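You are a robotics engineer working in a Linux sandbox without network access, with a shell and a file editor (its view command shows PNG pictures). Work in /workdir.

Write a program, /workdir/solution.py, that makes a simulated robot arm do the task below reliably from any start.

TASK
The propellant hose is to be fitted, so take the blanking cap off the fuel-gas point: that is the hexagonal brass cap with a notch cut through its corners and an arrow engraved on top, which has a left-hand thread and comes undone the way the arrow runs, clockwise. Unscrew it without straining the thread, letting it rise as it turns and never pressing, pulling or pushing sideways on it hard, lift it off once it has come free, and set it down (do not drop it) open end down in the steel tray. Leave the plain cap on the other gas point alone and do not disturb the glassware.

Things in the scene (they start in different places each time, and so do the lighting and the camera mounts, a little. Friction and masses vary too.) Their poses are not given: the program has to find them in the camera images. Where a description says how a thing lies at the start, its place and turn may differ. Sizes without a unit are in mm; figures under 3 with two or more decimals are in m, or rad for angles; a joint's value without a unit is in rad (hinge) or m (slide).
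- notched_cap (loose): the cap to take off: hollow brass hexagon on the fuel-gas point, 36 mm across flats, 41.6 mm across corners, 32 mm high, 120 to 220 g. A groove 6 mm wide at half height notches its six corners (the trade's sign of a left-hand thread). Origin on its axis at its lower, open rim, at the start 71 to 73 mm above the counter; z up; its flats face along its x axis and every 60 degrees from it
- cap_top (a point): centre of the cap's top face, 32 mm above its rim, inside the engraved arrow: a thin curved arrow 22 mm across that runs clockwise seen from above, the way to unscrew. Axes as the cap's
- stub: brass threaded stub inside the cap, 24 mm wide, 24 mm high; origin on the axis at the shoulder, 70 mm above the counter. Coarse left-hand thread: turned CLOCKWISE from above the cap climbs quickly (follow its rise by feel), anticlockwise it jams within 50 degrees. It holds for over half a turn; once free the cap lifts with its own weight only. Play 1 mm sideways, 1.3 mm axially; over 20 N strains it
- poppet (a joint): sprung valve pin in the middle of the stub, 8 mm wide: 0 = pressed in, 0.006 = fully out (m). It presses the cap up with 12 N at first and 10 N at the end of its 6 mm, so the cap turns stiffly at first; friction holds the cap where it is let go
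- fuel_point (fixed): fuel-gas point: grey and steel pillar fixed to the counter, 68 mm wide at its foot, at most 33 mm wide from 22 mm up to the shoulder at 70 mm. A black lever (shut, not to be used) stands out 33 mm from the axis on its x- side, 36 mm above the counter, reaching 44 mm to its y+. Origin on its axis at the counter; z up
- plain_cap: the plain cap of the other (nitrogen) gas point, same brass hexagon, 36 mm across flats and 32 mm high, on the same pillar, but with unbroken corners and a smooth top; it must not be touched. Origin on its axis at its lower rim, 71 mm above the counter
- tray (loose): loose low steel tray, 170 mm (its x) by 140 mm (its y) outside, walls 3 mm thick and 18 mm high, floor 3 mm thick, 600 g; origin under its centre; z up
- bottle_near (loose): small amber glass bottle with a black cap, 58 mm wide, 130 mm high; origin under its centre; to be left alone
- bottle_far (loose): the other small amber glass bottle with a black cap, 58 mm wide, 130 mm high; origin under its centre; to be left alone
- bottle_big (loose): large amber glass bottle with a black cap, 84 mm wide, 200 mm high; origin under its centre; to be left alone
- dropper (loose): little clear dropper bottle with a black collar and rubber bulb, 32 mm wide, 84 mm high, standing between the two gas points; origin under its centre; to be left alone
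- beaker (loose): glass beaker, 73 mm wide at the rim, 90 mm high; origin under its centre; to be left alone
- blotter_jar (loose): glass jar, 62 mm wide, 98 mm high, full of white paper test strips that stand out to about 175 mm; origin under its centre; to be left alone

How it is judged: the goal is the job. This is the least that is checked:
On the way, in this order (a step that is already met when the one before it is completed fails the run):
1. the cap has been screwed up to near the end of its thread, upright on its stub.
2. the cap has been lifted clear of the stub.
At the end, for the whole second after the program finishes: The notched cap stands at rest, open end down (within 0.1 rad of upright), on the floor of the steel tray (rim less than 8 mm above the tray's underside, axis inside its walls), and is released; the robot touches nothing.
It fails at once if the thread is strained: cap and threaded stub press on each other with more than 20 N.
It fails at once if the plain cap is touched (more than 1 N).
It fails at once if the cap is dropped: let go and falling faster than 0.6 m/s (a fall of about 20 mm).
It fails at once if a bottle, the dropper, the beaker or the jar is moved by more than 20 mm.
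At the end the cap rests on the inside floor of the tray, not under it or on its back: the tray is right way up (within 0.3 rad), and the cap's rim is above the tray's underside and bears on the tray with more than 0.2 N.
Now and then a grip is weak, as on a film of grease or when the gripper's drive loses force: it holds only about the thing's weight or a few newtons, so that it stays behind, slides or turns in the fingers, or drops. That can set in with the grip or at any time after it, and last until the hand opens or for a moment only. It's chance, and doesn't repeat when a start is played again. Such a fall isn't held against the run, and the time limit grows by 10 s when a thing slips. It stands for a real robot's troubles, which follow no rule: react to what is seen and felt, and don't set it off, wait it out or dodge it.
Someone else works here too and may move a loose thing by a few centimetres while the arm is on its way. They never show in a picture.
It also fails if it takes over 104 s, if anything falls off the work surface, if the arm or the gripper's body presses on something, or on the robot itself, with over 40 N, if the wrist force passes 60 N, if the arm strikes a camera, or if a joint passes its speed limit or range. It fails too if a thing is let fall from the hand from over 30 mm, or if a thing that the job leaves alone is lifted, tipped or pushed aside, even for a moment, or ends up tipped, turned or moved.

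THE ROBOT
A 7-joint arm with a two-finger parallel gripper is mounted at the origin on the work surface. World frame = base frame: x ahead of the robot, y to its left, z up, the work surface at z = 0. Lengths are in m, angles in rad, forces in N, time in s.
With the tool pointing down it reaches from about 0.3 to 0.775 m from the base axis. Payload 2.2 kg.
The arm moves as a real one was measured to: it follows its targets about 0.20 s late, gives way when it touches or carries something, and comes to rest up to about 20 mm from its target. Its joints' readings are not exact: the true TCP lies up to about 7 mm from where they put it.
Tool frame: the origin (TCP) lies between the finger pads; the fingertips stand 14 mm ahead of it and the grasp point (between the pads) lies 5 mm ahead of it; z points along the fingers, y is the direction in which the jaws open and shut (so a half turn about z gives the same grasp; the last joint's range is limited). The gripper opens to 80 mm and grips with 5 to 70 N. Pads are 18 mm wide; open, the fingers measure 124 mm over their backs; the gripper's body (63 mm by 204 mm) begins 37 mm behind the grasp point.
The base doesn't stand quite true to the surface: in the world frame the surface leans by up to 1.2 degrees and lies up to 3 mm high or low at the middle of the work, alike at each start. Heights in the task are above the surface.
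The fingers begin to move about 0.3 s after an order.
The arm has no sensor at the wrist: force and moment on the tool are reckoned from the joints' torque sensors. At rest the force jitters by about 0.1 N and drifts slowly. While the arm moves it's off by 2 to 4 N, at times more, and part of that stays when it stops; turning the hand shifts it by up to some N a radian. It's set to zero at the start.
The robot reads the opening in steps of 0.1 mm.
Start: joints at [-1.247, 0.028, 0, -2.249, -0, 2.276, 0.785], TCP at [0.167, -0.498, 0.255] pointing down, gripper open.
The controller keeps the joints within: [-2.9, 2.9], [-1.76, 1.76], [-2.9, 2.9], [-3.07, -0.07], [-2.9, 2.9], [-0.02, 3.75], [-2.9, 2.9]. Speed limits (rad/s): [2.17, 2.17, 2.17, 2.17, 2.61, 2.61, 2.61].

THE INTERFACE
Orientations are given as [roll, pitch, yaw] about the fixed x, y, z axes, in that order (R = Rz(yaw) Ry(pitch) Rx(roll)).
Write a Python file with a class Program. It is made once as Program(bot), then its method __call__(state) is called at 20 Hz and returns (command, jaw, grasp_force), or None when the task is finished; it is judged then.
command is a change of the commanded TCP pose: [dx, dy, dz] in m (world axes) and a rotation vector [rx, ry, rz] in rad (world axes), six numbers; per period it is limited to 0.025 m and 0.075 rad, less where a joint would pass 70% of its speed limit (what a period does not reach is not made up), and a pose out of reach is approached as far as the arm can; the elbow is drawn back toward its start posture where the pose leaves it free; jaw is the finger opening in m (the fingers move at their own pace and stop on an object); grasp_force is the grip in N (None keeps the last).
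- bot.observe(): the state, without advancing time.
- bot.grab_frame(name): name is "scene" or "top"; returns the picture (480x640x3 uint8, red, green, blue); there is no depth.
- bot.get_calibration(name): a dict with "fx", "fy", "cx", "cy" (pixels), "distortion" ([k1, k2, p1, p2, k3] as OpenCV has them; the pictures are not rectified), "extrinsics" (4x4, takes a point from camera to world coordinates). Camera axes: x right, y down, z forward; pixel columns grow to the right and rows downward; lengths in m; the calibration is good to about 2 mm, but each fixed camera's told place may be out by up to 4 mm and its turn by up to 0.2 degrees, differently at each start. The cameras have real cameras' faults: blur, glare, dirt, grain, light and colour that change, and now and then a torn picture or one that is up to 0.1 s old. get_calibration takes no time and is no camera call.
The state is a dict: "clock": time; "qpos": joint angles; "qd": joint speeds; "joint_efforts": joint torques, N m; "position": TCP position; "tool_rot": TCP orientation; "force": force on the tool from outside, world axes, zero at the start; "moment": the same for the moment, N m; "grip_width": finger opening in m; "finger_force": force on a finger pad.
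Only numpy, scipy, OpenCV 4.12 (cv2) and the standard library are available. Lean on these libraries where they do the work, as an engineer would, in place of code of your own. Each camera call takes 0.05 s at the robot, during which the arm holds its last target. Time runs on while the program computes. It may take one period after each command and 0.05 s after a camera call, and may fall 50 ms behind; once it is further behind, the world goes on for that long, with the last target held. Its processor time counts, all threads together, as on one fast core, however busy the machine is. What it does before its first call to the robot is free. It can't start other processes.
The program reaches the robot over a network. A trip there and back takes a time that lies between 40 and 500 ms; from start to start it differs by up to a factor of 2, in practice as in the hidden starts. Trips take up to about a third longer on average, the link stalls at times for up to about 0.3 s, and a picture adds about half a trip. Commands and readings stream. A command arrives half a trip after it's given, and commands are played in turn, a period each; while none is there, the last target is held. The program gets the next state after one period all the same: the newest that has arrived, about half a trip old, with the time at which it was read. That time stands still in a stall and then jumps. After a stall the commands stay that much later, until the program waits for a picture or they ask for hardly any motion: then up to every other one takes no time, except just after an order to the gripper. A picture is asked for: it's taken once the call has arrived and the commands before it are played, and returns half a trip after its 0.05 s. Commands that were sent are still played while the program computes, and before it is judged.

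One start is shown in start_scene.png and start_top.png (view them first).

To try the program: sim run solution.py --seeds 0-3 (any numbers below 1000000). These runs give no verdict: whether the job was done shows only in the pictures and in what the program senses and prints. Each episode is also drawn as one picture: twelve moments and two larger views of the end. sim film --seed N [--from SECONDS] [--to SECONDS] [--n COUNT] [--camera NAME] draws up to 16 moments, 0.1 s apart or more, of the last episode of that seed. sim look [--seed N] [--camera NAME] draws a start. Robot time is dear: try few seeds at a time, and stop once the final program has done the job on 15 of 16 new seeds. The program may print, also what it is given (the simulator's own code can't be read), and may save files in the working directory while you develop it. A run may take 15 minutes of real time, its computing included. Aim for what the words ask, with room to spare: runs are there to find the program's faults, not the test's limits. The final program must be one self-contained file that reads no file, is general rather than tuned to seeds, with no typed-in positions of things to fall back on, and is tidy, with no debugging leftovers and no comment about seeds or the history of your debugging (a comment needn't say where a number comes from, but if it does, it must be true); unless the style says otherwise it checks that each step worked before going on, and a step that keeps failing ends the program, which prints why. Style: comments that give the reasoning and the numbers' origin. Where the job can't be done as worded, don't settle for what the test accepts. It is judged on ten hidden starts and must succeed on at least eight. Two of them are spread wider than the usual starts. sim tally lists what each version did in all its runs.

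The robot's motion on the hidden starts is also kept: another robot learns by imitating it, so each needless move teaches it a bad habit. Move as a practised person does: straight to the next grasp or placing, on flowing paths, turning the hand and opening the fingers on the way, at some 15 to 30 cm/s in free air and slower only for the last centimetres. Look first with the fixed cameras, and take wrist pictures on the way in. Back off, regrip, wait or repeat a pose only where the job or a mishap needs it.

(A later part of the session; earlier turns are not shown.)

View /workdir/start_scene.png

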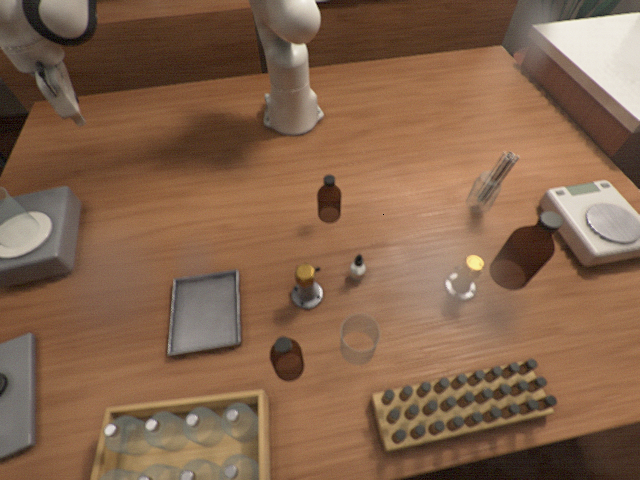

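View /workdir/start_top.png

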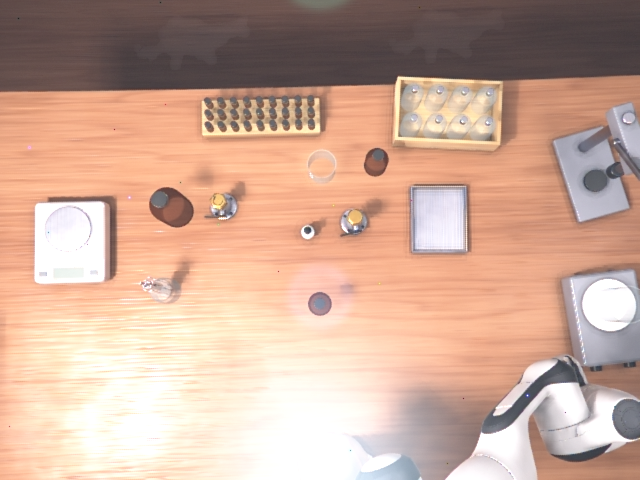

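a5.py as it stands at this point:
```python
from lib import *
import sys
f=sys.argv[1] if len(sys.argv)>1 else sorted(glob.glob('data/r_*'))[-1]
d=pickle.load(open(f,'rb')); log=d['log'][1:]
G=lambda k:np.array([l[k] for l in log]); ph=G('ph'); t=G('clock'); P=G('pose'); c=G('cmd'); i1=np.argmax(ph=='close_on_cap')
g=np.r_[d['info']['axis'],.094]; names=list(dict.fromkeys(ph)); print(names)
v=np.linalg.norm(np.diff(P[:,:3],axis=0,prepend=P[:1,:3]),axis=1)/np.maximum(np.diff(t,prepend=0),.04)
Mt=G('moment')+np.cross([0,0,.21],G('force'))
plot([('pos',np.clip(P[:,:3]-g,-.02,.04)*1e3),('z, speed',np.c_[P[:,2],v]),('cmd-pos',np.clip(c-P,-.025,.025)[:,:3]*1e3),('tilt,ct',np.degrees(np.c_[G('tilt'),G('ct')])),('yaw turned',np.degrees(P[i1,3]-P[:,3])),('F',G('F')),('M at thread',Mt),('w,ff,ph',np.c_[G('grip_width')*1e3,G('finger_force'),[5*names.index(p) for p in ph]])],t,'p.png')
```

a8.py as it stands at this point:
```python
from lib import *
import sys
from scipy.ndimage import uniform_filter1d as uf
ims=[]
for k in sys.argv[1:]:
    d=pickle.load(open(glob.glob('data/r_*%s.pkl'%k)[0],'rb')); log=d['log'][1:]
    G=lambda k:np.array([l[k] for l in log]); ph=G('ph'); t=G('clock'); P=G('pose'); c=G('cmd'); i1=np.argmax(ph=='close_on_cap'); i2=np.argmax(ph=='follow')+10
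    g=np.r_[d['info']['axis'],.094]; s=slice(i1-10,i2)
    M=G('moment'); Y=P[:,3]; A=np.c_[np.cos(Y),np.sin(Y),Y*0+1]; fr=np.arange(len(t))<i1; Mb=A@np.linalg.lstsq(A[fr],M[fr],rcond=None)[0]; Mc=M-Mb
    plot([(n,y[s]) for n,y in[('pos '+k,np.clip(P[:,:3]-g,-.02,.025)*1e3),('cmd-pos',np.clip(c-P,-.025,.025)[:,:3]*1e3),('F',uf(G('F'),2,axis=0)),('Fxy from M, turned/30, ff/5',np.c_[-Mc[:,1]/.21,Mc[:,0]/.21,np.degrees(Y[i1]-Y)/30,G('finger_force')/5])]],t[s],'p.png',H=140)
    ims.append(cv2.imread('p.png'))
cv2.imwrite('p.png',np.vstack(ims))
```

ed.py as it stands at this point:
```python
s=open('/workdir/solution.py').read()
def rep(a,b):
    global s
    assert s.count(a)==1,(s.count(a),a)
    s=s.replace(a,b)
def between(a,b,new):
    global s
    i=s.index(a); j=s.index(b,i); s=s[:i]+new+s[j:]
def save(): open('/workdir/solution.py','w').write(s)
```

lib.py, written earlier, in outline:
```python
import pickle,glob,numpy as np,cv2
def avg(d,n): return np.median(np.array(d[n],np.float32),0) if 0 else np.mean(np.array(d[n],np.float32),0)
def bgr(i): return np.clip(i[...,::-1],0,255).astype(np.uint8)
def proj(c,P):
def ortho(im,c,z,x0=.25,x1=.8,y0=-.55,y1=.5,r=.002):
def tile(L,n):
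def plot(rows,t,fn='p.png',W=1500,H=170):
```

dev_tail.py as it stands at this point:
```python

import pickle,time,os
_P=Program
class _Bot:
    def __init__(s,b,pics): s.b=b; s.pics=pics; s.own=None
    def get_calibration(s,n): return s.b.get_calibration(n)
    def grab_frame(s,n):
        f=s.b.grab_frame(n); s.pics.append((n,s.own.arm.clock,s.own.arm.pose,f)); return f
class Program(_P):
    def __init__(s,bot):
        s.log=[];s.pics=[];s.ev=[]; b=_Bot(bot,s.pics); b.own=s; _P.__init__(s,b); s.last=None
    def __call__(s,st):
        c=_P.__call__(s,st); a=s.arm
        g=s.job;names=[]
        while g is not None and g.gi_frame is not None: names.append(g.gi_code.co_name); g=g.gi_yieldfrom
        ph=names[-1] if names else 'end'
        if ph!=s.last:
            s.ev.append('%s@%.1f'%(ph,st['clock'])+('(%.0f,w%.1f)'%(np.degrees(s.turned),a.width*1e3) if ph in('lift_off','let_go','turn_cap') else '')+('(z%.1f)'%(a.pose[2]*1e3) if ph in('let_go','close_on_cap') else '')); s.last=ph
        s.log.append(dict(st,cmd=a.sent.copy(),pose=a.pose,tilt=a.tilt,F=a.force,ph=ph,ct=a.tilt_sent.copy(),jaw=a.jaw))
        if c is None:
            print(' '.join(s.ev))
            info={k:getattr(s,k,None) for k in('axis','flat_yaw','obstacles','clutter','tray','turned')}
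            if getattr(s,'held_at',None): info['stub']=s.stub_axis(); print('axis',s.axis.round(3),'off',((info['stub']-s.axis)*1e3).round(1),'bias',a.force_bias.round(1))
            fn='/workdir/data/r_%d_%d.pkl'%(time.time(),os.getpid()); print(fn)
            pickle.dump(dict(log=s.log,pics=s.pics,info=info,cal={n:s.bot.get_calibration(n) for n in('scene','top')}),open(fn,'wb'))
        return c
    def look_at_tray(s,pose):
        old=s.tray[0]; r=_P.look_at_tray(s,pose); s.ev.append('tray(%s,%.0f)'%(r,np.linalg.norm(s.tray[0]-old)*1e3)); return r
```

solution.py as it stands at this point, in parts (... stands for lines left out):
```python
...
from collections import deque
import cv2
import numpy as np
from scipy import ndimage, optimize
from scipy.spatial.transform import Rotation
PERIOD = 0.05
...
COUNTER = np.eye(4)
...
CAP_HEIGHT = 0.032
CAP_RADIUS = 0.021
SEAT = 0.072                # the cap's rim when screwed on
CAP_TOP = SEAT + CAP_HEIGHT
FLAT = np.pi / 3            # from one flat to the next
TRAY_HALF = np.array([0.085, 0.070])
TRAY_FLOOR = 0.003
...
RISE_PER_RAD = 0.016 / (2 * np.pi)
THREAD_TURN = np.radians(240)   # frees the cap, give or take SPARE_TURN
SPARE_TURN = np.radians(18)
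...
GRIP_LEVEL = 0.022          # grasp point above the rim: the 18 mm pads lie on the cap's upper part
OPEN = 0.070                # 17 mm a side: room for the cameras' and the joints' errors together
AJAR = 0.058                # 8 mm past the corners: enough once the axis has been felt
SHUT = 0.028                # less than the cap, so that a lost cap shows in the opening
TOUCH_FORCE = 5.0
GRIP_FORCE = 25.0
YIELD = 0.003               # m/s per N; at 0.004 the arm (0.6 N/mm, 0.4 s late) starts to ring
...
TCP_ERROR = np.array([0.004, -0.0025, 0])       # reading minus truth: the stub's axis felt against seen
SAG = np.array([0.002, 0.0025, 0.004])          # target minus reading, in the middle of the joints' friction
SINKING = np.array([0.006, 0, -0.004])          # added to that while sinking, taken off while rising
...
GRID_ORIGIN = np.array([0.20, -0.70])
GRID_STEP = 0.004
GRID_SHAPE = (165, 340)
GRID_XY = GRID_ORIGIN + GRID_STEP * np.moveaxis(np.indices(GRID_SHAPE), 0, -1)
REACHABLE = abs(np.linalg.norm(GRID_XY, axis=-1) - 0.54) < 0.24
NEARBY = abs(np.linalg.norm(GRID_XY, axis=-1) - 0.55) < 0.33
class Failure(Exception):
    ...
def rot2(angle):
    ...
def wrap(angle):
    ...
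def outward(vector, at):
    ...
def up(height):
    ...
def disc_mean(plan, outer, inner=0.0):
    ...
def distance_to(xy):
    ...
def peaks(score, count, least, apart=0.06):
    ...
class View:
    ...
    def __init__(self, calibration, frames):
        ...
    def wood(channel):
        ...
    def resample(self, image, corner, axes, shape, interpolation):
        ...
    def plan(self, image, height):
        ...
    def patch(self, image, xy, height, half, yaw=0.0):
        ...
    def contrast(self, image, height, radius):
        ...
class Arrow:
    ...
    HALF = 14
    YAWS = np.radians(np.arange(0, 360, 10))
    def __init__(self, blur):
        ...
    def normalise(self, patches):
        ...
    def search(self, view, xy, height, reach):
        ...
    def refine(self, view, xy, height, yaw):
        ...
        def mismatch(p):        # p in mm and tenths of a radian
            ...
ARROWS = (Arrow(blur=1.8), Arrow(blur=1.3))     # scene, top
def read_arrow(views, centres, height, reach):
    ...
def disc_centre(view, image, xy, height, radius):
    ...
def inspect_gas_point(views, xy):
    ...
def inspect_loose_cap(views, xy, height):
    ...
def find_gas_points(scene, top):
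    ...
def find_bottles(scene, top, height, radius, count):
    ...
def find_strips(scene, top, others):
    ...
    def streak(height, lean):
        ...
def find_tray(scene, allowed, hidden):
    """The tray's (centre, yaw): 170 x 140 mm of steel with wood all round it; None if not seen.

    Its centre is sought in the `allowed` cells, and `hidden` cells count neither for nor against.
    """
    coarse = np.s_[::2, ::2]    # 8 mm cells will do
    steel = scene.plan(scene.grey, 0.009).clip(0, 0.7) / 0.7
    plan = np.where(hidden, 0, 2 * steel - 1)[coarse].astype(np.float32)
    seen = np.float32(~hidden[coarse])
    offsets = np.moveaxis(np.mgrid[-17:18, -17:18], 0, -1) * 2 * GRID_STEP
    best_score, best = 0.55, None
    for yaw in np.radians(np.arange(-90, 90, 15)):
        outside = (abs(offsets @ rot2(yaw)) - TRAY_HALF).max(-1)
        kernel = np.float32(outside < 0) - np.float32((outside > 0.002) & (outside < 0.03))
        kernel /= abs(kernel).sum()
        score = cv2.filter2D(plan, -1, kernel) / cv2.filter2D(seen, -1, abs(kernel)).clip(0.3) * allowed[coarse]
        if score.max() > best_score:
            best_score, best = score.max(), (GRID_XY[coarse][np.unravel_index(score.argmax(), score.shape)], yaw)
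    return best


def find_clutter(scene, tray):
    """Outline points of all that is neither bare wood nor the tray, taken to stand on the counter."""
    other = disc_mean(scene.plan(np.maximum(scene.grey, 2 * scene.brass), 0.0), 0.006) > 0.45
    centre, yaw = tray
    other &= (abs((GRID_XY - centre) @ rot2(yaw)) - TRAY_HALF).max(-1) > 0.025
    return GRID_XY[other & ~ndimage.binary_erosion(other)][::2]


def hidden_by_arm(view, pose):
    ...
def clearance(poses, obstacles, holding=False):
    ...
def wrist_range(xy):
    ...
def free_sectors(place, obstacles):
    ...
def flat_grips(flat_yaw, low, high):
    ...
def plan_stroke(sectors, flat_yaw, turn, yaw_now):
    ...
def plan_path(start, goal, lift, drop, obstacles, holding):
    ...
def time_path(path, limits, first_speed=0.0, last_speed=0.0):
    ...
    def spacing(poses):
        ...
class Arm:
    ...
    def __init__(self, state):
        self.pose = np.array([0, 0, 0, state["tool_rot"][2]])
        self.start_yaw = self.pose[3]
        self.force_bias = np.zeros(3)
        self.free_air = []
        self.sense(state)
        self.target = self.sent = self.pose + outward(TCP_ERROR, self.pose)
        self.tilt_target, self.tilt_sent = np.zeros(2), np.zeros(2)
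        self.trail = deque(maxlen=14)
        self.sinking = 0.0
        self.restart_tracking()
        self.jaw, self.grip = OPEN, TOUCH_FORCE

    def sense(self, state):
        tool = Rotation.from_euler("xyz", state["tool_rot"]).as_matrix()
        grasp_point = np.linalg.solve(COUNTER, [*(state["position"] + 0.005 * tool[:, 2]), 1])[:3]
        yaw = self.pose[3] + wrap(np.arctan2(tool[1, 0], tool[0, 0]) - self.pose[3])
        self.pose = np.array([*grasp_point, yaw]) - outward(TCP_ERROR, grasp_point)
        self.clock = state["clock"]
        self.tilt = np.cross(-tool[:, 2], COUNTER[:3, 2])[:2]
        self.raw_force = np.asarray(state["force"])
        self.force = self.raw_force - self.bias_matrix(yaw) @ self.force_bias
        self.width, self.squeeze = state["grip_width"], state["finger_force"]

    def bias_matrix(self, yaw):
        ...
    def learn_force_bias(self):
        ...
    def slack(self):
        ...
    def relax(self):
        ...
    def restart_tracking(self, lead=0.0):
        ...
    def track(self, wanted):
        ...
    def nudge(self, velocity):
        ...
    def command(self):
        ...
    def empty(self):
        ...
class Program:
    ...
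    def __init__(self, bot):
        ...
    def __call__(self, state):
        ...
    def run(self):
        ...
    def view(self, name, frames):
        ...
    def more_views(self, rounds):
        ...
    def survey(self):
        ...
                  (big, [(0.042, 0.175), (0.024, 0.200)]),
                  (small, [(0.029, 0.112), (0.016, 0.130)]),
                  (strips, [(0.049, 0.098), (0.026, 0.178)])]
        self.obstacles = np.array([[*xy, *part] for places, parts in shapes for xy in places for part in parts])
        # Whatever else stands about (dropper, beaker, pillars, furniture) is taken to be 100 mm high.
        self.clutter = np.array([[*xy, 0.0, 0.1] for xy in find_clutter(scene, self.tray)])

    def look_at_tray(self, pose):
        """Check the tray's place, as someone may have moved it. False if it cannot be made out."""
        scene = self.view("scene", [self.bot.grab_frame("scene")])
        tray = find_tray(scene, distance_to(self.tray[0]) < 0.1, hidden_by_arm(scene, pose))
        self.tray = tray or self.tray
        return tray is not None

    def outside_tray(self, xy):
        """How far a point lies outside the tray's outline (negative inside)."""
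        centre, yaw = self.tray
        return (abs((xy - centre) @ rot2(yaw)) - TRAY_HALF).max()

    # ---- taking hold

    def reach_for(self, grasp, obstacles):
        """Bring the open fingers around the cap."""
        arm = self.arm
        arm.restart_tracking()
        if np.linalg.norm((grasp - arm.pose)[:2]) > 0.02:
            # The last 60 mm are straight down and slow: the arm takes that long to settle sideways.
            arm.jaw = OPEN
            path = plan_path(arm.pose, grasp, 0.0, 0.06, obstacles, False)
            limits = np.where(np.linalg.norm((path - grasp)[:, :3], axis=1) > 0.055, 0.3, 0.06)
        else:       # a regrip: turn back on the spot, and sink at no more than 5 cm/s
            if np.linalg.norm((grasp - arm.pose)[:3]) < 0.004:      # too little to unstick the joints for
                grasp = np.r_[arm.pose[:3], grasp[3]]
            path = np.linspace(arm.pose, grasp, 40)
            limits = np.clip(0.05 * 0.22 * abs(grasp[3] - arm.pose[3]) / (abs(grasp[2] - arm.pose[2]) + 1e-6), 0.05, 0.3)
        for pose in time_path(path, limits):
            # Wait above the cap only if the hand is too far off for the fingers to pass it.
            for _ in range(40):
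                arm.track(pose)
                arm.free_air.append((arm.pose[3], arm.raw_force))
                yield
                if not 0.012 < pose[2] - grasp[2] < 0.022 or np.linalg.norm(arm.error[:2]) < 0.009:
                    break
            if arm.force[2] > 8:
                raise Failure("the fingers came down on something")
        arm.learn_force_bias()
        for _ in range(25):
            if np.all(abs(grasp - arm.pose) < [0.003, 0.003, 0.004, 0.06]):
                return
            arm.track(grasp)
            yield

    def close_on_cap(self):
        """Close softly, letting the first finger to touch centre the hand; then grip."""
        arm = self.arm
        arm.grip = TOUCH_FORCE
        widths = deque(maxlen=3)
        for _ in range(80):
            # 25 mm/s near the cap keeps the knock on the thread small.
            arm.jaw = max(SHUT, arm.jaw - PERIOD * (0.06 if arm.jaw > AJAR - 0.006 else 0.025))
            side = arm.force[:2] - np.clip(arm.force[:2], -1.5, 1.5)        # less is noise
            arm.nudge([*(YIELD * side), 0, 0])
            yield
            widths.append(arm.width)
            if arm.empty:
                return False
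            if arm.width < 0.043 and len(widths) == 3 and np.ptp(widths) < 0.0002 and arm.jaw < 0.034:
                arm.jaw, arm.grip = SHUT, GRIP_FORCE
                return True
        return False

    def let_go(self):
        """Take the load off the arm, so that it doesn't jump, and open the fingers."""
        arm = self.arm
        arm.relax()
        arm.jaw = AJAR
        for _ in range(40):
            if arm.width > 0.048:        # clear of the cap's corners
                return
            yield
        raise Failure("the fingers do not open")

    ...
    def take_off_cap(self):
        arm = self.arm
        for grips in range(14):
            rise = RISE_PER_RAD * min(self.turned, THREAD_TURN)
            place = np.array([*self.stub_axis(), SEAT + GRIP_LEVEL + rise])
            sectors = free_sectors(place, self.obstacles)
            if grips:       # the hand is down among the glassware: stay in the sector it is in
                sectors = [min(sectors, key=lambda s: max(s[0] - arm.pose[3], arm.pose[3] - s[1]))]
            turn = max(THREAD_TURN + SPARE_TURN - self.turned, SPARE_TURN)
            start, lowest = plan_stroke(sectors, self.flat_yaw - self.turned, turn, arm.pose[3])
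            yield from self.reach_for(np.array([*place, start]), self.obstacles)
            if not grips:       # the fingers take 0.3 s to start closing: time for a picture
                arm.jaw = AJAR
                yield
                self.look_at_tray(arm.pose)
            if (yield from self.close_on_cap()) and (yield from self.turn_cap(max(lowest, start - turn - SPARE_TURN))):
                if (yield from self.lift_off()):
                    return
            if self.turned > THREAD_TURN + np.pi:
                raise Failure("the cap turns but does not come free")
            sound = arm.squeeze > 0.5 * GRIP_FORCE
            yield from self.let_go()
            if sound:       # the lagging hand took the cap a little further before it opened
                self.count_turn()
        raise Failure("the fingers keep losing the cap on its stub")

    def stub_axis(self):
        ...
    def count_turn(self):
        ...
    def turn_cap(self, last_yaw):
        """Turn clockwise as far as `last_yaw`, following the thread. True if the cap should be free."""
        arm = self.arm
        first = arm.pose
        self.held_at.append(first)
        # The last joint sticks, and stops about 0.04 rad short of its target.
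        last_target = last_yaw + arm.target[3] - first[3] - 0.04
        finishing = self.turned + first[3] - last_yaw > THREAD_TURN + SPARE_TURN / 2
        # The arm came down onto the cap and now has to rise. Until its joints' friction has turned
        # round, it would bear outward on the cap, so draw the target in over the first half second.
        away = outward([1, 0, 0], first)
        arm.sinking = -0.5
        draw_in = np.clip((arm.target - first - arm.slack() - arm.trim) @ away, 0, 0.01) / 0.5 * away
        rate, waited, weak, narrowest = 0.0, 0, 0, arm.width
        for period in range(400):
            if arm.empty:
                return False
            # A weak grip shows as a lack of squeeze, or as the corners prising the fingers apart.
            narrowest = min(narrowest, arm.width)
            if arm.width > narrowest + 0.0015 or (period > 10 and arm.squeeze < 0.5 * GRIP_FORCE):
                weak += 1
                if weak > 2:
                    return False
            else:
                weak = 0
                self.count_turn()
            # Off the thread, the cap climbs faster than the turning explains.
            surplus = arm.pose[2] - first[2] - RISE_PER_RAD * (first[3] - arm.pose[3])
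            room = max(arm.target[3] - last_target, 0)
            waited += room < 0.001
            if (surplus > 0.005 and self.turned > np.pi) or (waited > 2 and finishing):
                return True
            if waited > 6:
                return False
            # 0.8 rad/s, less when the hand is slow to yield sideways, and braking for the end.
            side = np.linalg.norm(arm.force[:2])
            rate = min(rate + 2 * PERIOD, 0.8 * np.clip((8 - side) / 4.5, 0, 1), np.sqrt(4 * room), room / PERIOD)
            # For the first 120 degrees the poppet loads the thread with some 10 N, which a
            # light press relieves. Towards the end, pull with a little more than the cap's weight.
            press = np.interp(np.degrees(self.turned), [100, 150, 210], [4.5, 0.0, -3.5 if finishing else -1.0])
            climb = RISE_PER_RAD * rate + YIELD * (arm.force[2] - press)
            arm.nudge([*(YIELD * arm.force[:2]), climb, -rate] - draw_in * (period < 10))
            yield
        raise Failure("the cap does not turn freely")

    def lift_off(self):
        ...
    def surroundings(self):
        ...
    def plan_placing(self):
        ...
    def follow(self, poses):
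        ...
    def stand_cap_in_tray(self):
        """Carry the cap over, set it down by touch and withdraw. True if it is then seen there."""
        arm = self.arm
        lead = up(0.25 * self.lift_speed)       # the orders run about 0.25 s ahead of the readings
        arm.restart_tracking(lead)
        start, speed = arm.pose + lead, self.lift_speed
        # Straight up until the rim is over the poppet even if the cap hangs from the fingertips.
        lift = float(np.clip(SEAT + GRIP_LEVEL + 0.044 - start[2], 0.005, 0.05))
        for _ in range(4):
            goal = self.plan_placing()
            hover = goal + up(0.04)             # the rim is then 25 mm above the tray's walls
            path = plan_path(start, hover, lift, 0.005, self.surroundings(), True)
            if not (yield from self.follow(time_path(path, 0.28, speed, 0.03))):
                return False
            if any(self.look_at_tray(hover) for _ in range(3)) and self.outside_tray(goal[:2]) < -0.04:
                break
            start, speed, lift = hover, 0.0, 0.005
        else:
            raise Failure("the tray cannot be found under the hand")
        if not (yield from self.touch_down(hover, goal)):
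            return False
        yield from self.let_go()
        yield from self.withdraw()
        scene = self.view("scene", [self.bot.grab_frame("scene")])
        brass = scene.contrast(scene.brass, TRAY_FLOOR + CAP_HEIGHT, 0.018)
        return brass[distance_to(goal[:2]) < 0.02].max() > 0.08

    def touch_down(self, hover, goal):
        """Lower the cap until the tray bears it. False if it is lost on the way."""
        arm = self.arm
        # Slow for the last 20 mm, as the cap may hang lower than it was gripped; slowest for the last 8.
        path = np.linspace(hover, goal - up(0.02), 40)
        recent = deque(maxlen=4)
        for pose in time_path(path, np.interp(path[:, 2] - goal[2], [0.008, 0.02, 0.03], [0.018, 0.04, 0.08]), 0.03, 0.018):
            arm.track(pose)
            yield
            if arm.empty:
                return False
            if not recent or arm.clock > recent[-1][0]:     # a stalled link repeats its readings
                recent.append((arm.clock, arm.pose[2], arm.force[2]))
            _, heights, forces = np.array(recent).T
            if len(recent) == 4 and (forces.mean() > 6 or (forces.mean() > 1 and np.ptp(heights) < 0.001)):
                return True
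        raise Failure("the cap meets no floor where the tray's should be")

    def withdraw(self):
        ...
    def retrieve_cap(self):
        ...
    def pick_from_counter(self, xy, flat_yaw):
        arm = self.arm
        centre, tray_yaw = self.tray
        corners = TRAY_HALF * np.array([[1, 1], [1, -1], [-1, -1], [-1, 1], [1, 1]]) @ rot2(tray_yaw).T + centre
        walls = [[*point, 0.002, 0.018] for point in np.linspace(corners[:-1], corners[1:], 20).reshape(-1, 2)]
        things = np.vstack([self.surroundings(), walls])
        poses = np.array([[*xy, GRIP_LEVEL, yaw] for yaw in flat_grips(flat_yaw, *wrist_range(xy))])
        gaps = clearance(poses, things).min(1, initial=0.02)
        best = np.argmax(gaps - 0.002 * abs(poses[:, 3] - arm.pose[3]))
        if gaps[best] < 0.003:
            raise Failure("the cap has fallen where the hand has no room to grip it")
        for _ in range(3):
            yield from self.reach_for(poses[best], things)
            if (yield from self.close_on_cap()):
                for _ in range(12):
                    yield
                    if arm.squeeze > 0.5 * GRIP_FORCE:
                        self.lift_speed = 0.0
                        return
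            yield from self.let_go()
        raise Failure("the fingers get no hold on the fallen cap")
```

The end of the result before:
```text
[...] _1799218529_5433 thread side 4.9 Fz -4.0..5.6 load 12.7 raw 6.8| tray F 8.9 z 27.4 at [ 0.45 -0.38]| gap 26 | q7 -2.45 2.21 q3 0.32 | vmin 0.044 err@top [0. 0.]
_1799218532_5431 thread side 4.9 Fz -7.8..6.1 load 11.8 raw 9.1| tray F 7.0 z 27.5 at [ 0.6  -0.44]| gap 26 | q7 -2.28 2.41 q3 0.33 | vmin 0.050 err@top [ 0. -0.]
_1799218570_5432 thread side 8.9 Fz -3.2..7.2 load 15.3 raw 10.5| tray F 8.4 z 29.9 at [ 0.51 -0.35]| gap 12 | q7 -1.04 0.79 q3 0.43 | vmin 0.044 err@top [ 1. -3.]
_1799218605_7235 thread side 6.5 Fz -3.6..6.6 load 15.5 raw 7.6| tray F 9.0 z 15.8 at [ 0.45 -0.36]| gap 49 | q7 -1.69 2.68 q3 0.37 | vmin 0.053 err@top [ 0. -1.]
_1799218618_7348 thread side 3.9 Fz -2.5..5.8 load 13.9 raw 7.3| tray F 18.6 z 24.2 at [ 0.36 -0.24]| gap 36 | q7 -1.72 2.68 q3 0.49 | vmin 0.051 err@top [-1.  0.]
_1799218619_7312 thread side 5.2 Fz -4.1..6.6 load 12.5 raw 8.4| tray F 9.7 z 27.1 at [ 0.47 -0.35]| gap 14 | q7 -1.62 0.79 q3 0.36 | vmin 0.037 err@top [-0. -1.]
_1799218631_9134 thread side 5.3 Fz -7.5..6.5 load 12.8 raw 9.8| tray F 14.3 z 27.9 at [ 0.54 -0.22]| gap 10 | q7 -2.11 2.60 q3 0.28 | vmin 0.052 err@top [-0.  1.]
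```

```bash
cd /workdir; python3 a5.py data/r_1799218605_7235.pkl >/dev/null; cp p.png p0.png; python3 a8.py 7348 5431 9134
```

View /workdir/p0.png

View /workdir/p.png

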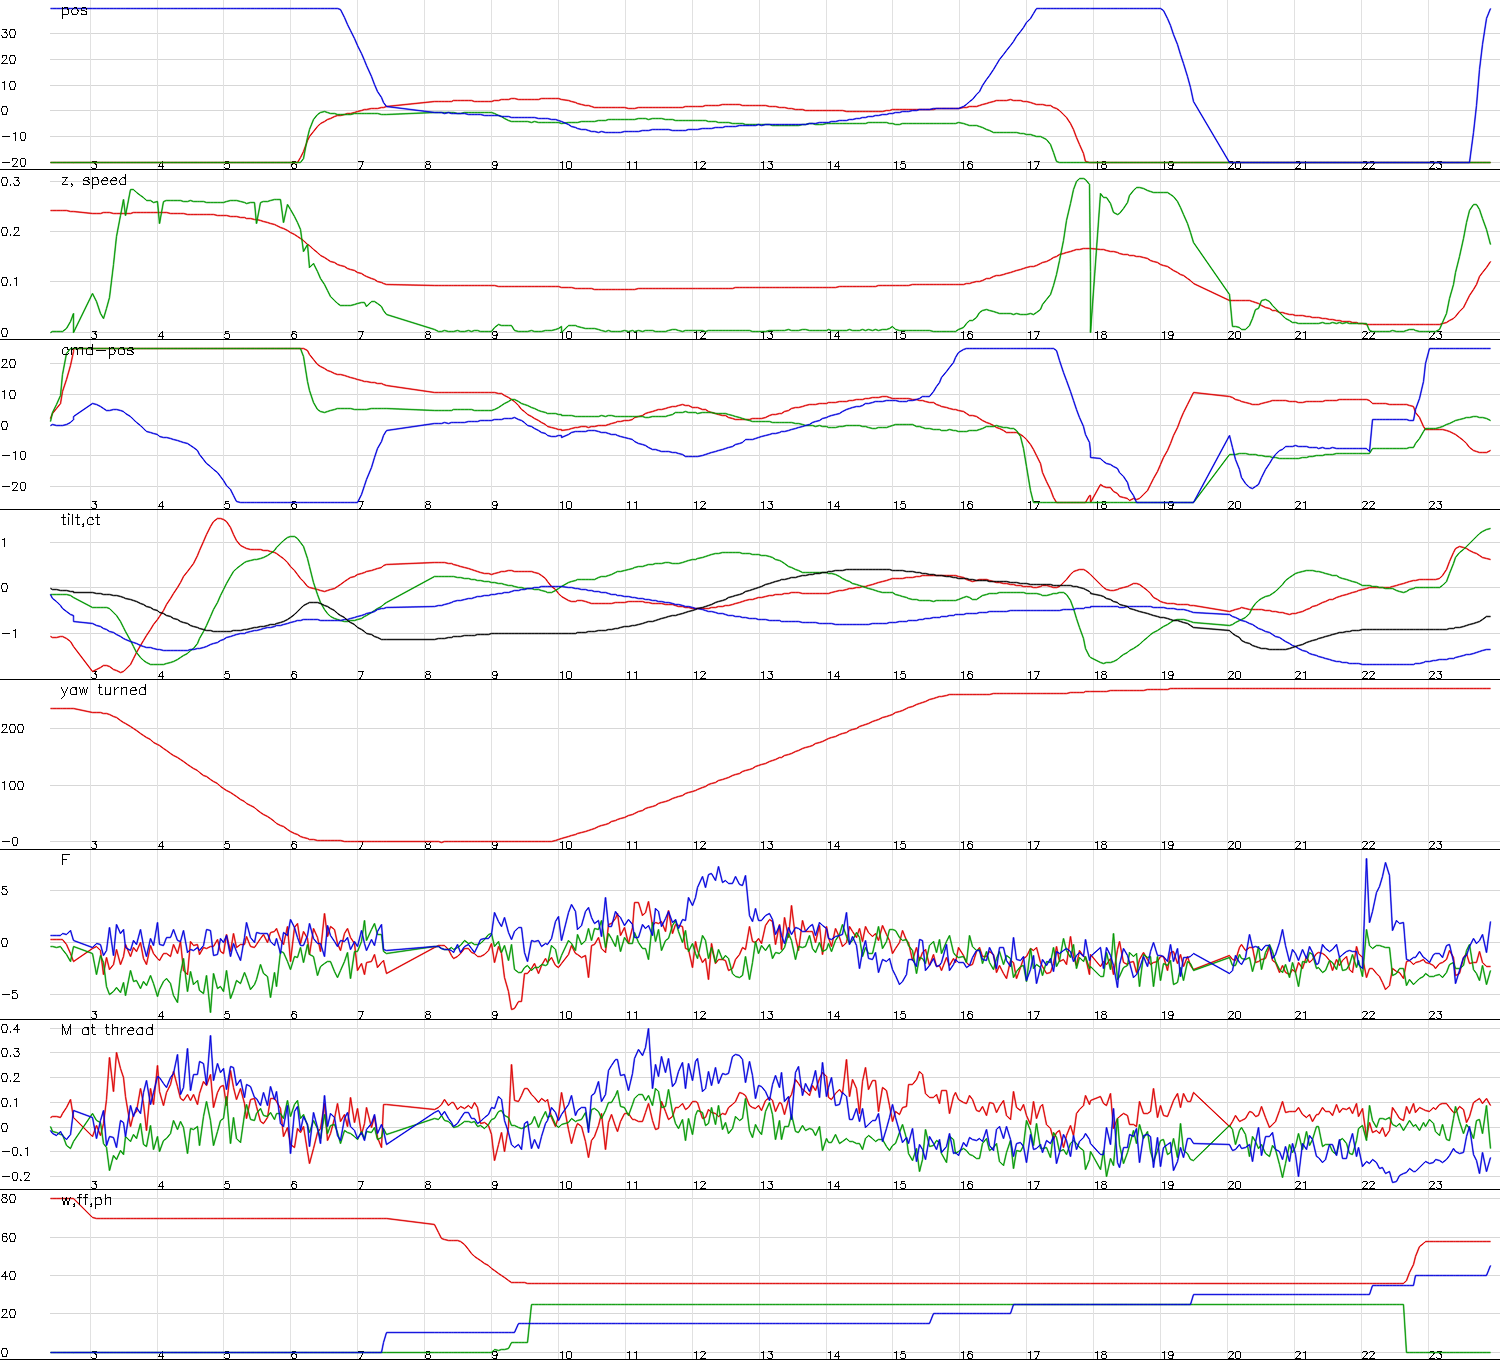

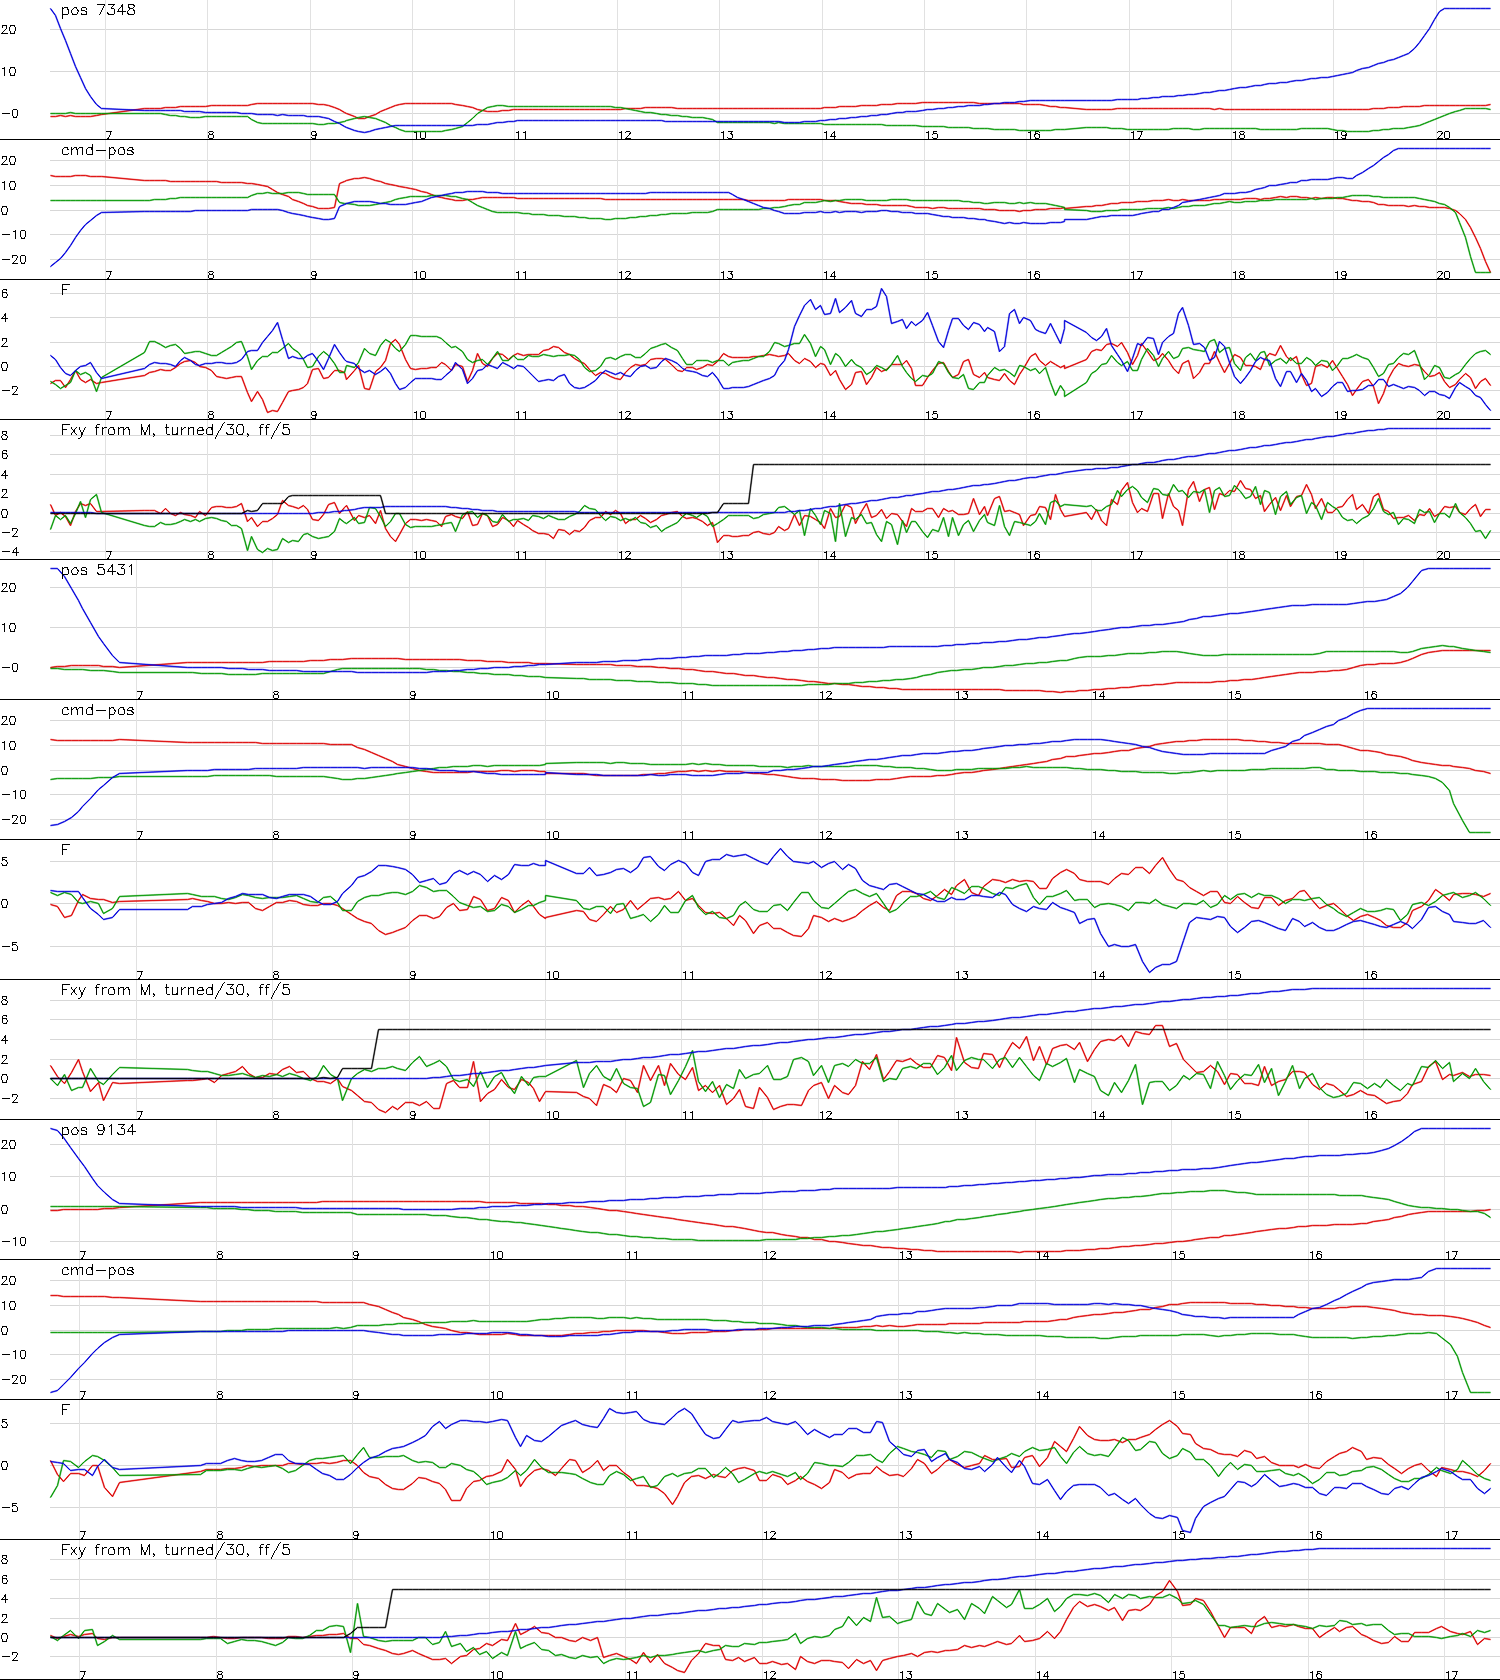

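```bash
cd /workdir; python3 - <<'E'
from ed import *
between("    best_score, best = 0.55","def find_clutter",'''    yaws, scores = np.radians(np.arange(-90, 90, 15)), []
    for yaw in yaws:
        outside = (abs(offsets @ rot2(yaw)) - TRAY_HALF).max(-1)
        kernel = np.float32(outside < 0) - np.float32((outside > 0.002) & (outside < 0.03))
        kernel /= abs(kernel).sum()
        scores.append(cv2.filter2D(plan, -1, kernel) / cv2.filter2D(seen, -1, abs(kernel)).clip(0.3))
    scores = np.array(scores) * allowed[coarse]
    if scores.max() < 0.55:     # a perfect match scores 1
        return None
    weights = (scores.max(0) - scores.max() + 0.05).clip(0)     # the peak's middle, finer than a cell
    return np.tensordot(weights, GRID_XY[coarse], 2) / weights.sum(), yaws[scores.max((1, 2)).argmax()]


''')
between("            # Wait above the cap only","        arm.learn_force_bias()",'''            # Wait above the cap only if the hand is too far off for the fingers to pass it.
            for _ in range(40):
                arm.track(pose)
                arm.free_air.append((arm.pose[3], arm.raw_force))
                yield
                if not 0.012 < pose[2] - grasp[2] < 0.022 or np.linalg.norm(arm.error[:2]) < 0.009:
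                    break
            if min(force[2] for _, force in arm.free_air[-3:]) > 10:
                raise Failure("the fingers came down on something")
''')
between("    def close_on_cap","    def let_go",'''    def close_on_cap(self):
        """Close softly, letting the first finger to touch centre the hand. True if the grip is firm."""
        arm = self.arm
        arm.grip = TOUCH_FORCE
        widths = deque(maxlen=3)
        squeezing = 0
        for _ in range(80):
            # 25 mm/s near the cap keeps the knock on the thread small.
            arm.jaw = max(SHUT, arm.jaw - PERIOD * (0.06 if arm.jaw > 0.052 else 0.025))
            side = arm.force[:2] - np.clip(arm.force[:2], -1.5, 1.5)        # less is noise
            arm.nudge([*(YIELD * side), 0, 0])
            yield
            if arm.firm:
                return True
            if arm.empty or squeezing > 14:
                break
            if arm.fresh:
                widths.append(arm.width)
                at_rest = len(widths) == 3 and np.ptp(widths) < 0.0002
                if squeezing or (at_rest and arm.width < 0.043 and arm.jaw < 0.034):
                    arm.jaw, arm.grip = SHUT, GRIP_FORCE
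                    squeezing += 1
        return False

''')
rep('''        self.clock = state["clock"]
''','''        self.fresh, self.clock = state["clock"] > self.clock, state["clock"]    # a stalled link repeats itself
''')
rep("        self.free_air = []\n","        self.free_air = []\n        self.clock = -np.inf\n")
rep('''36 mm across flats
''','''36 mm across flats

    @property
    def firm(self):
        return self.squeeze > 0.6 * GRIP_FORCE and not self.empty
''')
rep("sound = arm.squeeze > 0.5 * GRIP_FORCE\n","carried_on = arm.firm\n"); rep("if sound:       #","if carried_on:      #")
between("            if arm.empty:\n                return False\n            # A weak","            room = max(",'''            # A weak grip shows as a lack of squeeze, or as the corners prising the fingers apart.
            narrowest = min(narrowest, arm.width)
            if arm.firm and arm.width < narrowest + 0.0015:
                weak = 0
                self.count_turn()
            else:
                weak += 1
            # The hand's rise beyond what the turning explains: the cap is off its thread, or, if
            # negative, the pads are sliding down it.
            surplus = arm.pose[2] - first[2] - RISE_PER_RAD * (first[3] - arm.pose[3])
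            if weak > 2 or surplus < -0.004:
                print("The grip is slipping; taking a new one.")
                return False
''')
rep("-3.5 if finishing","-3.0 if finishing")
between("        for _ in range(4):\n            goal = self.plan_placing()","    def touch_down",'''        for _ in range(4):
            goal = self.plan_placing()
            hover = goal + up(0.04)             # the rim is then 25 mm above the tray's walls
            path = plan_path(start, hover, lift, 0.005, self.surroundings(), True)
            if not (yield from self.follow(time_path(path, 0.28, speed, 0.03))):
                return False
            start, speed, lift = hover, 0.0, 0.005
            if not self.tray_lies_under(hover):
                continue
            if not (yield from self.touch_down(hover, goal)):
                return False
            # Stopping 15 mm high could mean that the cap stands on the tray's wall.
            if arm.pose[2] < goal[2] + 0.01 or self.tray_lies_under(arm.pose):
                break
            arm.relax()
            start, lift = arm.pose, 0.025
        else:
            raise Failure("the tray does not stay under the hand")
        yield from self.let_go()
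        yield from self.withdraw()
        scene = self.look_at_tray(arm.pose + up(0.03))      # the readings trail the rising hand
        brass = scene.contrast(scene.brass, TRAY_FLOOR + CAP_HEIGHT, 0.018)
        return brass[distance_to(goal[:2]) < 0.02].max() > 0.08 and self.outside_tray(goal[:2]) < -0.02

    def tray_lies_under(self, pose):
        """Look again: is there still room inside the tray's walls for the cap and opening fingers?"""
        self.look_at_tray(pose)
        return self.outside_tray(pose[:2]) < -0.043

''')
between("    def look_at_tray","    def outside_tray",'''    def look_at_tray(self, pose):
        """Bring the tray's place up to date, as someone may have moved it. Returns the view."""
        for _ in range(2):      # a second picture only if the first is spoilt
            scene = self.view("scene", [self.bot.grab_frame("scene")])
            tray = find_tray(scene, distance_to(self.tray[0]) < 0.1, hidden_by_arm(scene, pose))
            if tray is not None:
                self.tray = tray
                break
        return scene

''')
rep('''            if not recent or arm.clock > recent[-1][0]:     # a stalled link repeats its readings
                recent.append((arm.clock, arm.pose[2], arm.force[2]))
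            _, heights, forces = np.array(recent).T
''','''            if arm.fresh or not recent:
                recent.append((arm.pose[2], arm.force[2]))
            heights, forces = np.array(recent).T
''')
rep('''                for _ in range(12):
                    yield
                    if arm.squeeze > 0.5 * GRIP_FORCE:
                        self.lift_speed = 0.0
                        return
''','''                self.lift_speed = 0.0
                return
''')
save()
E
sed -i "s/s.ev.append('tray(%s,%.0f)'%(r,/s.ev.append('tray(%s,%.0f)'%(s.tray[0] is not old,/" dev_tail.py
cat > t13.py <<'E'
from lib import *
import solution as S
np.set_printoptions(precision=0,suppress=True,linewidth=200)
for f in sorted(glob.glob('data/r_*'))[-24:]:
    d=pickle.load(open(f,'rb')); sc=[p for p in d['pics'] if p[0]=='scene']; c=d['cal']['scene']
    if len(sc)<7: continue
    V=S.View(c,[p[3] for p in sc[:4]]); t0=S.find_tray(V,S.REACHABLE,np.zeros(S.GRID_SHAPE,bool)); o=[]
    g=[l['pose'] for l in d['log'] if l['ph']=='let_go'][-1]
    for k,p in enumerate(sc[4:]):
        v=S.View(c,[p[3]]); pose=p[2] if k==0 else np.r_[g[:2],.062,g[3]] if k<len(sc)-5 else p[2]+S.up(.03)
        t=S.find_tray(v,S.distance_to(t0[0])<.1,S.hidden_by_arm(v,pose)); o.append(None if t is None else (t[0]-t0[0])*1e3)
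    b=v.contrast(v.brass,.035,.018)[S.distance_to(g[:2])<.02].max(); b0=V.contrast(V.brass,.035,.018)[S.distance_to(g[:2])<.02].max()
    print(f[-10:-4],*o,'brass %.2f empty %.2f'%(b,b0))
E
python3 t13.py
```

```text
_14112 [ 2. -4.] [3. 4.] [3. 3.] brass 0.27 empty 0.02
_14108 [-17. -27.] [-13. -21.] [-15. -22.] brass 0.24 empty 0.03
_14106 [-0. -1.] [3. 7.] [2. 3.] brass 0.26 empty 0.01
_23666 [1. 0.] [ 5. 24.] [ 6. 19.] brass 0.19 empty 0.00
_23664 [ 0. -0.] [3. 1.] [-0.  1.] brass 0.28 empty 0.01
_23663 [0. 0.] [ 4. -5.] [ 4. -2.] brass 0.22 empty 0.01
_23667 [ 0. -3.] [3. 5.] [3. 4.] brass 0.28 empty 0.01
_25469 [-0.  0.] [22.  4.] [19.  4.] brass 0.24 empty 0.00
_26386 [0. 0.] [2. 0.] [-0.  0.] brass 0.21 empty 0.02
_26011 [-0. -0.] [5. 2.] [1. 1.] brass 0.25 empty 0.01
_26329 [  5. -21.] [  7. -18.] [  5. -21.] brass 0.26 empty 0.02
9_1560 [0. 0.] [3. 0.] [1. 0.] brass 0.15 empty 0.02
5_1559 [ 0. -3.] [3. 5.] [3. 2.] brass 0.28 empty 0.01
7_1562 [-1.  0.] [6. 2.] [0. 1.] brass 0.23 empty 0.00
1_1563 [  5. -21.] [  6. -18.] [  5. -21.] brass 0.24 empty 0.02
7_5435 [ 0. -0.] [7. 3.] [6. 3.] brass 0.22 empty 0.00
9_5433 [-1.  0.] [2. 5.] [0. 2.] brass 0.19 empty 0.01
2_5431 [  5. -34.] [  8. -30.] [  7. -35.] brass 0.13 empty 0.04
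0_5432 [  5. -21.] [  6. -18.] [  5. -20.] brass 0.24 empty 0.02
5_7235 [  1. -15.] [  8. -10.] [  2. -14.] brass 0.22 empty 0.01
8_7348 [-1. -1.] [2. 3.] [1. 0.] brass 0.20 empty 0.01
9_7312 [0. 0.] [9. 5.] [1. 1.] brass 0.25 empty 0.00
1_9134 [-0.  1.] [4. 1.] [3. 2.] brass 0.15 empty 0.00
```

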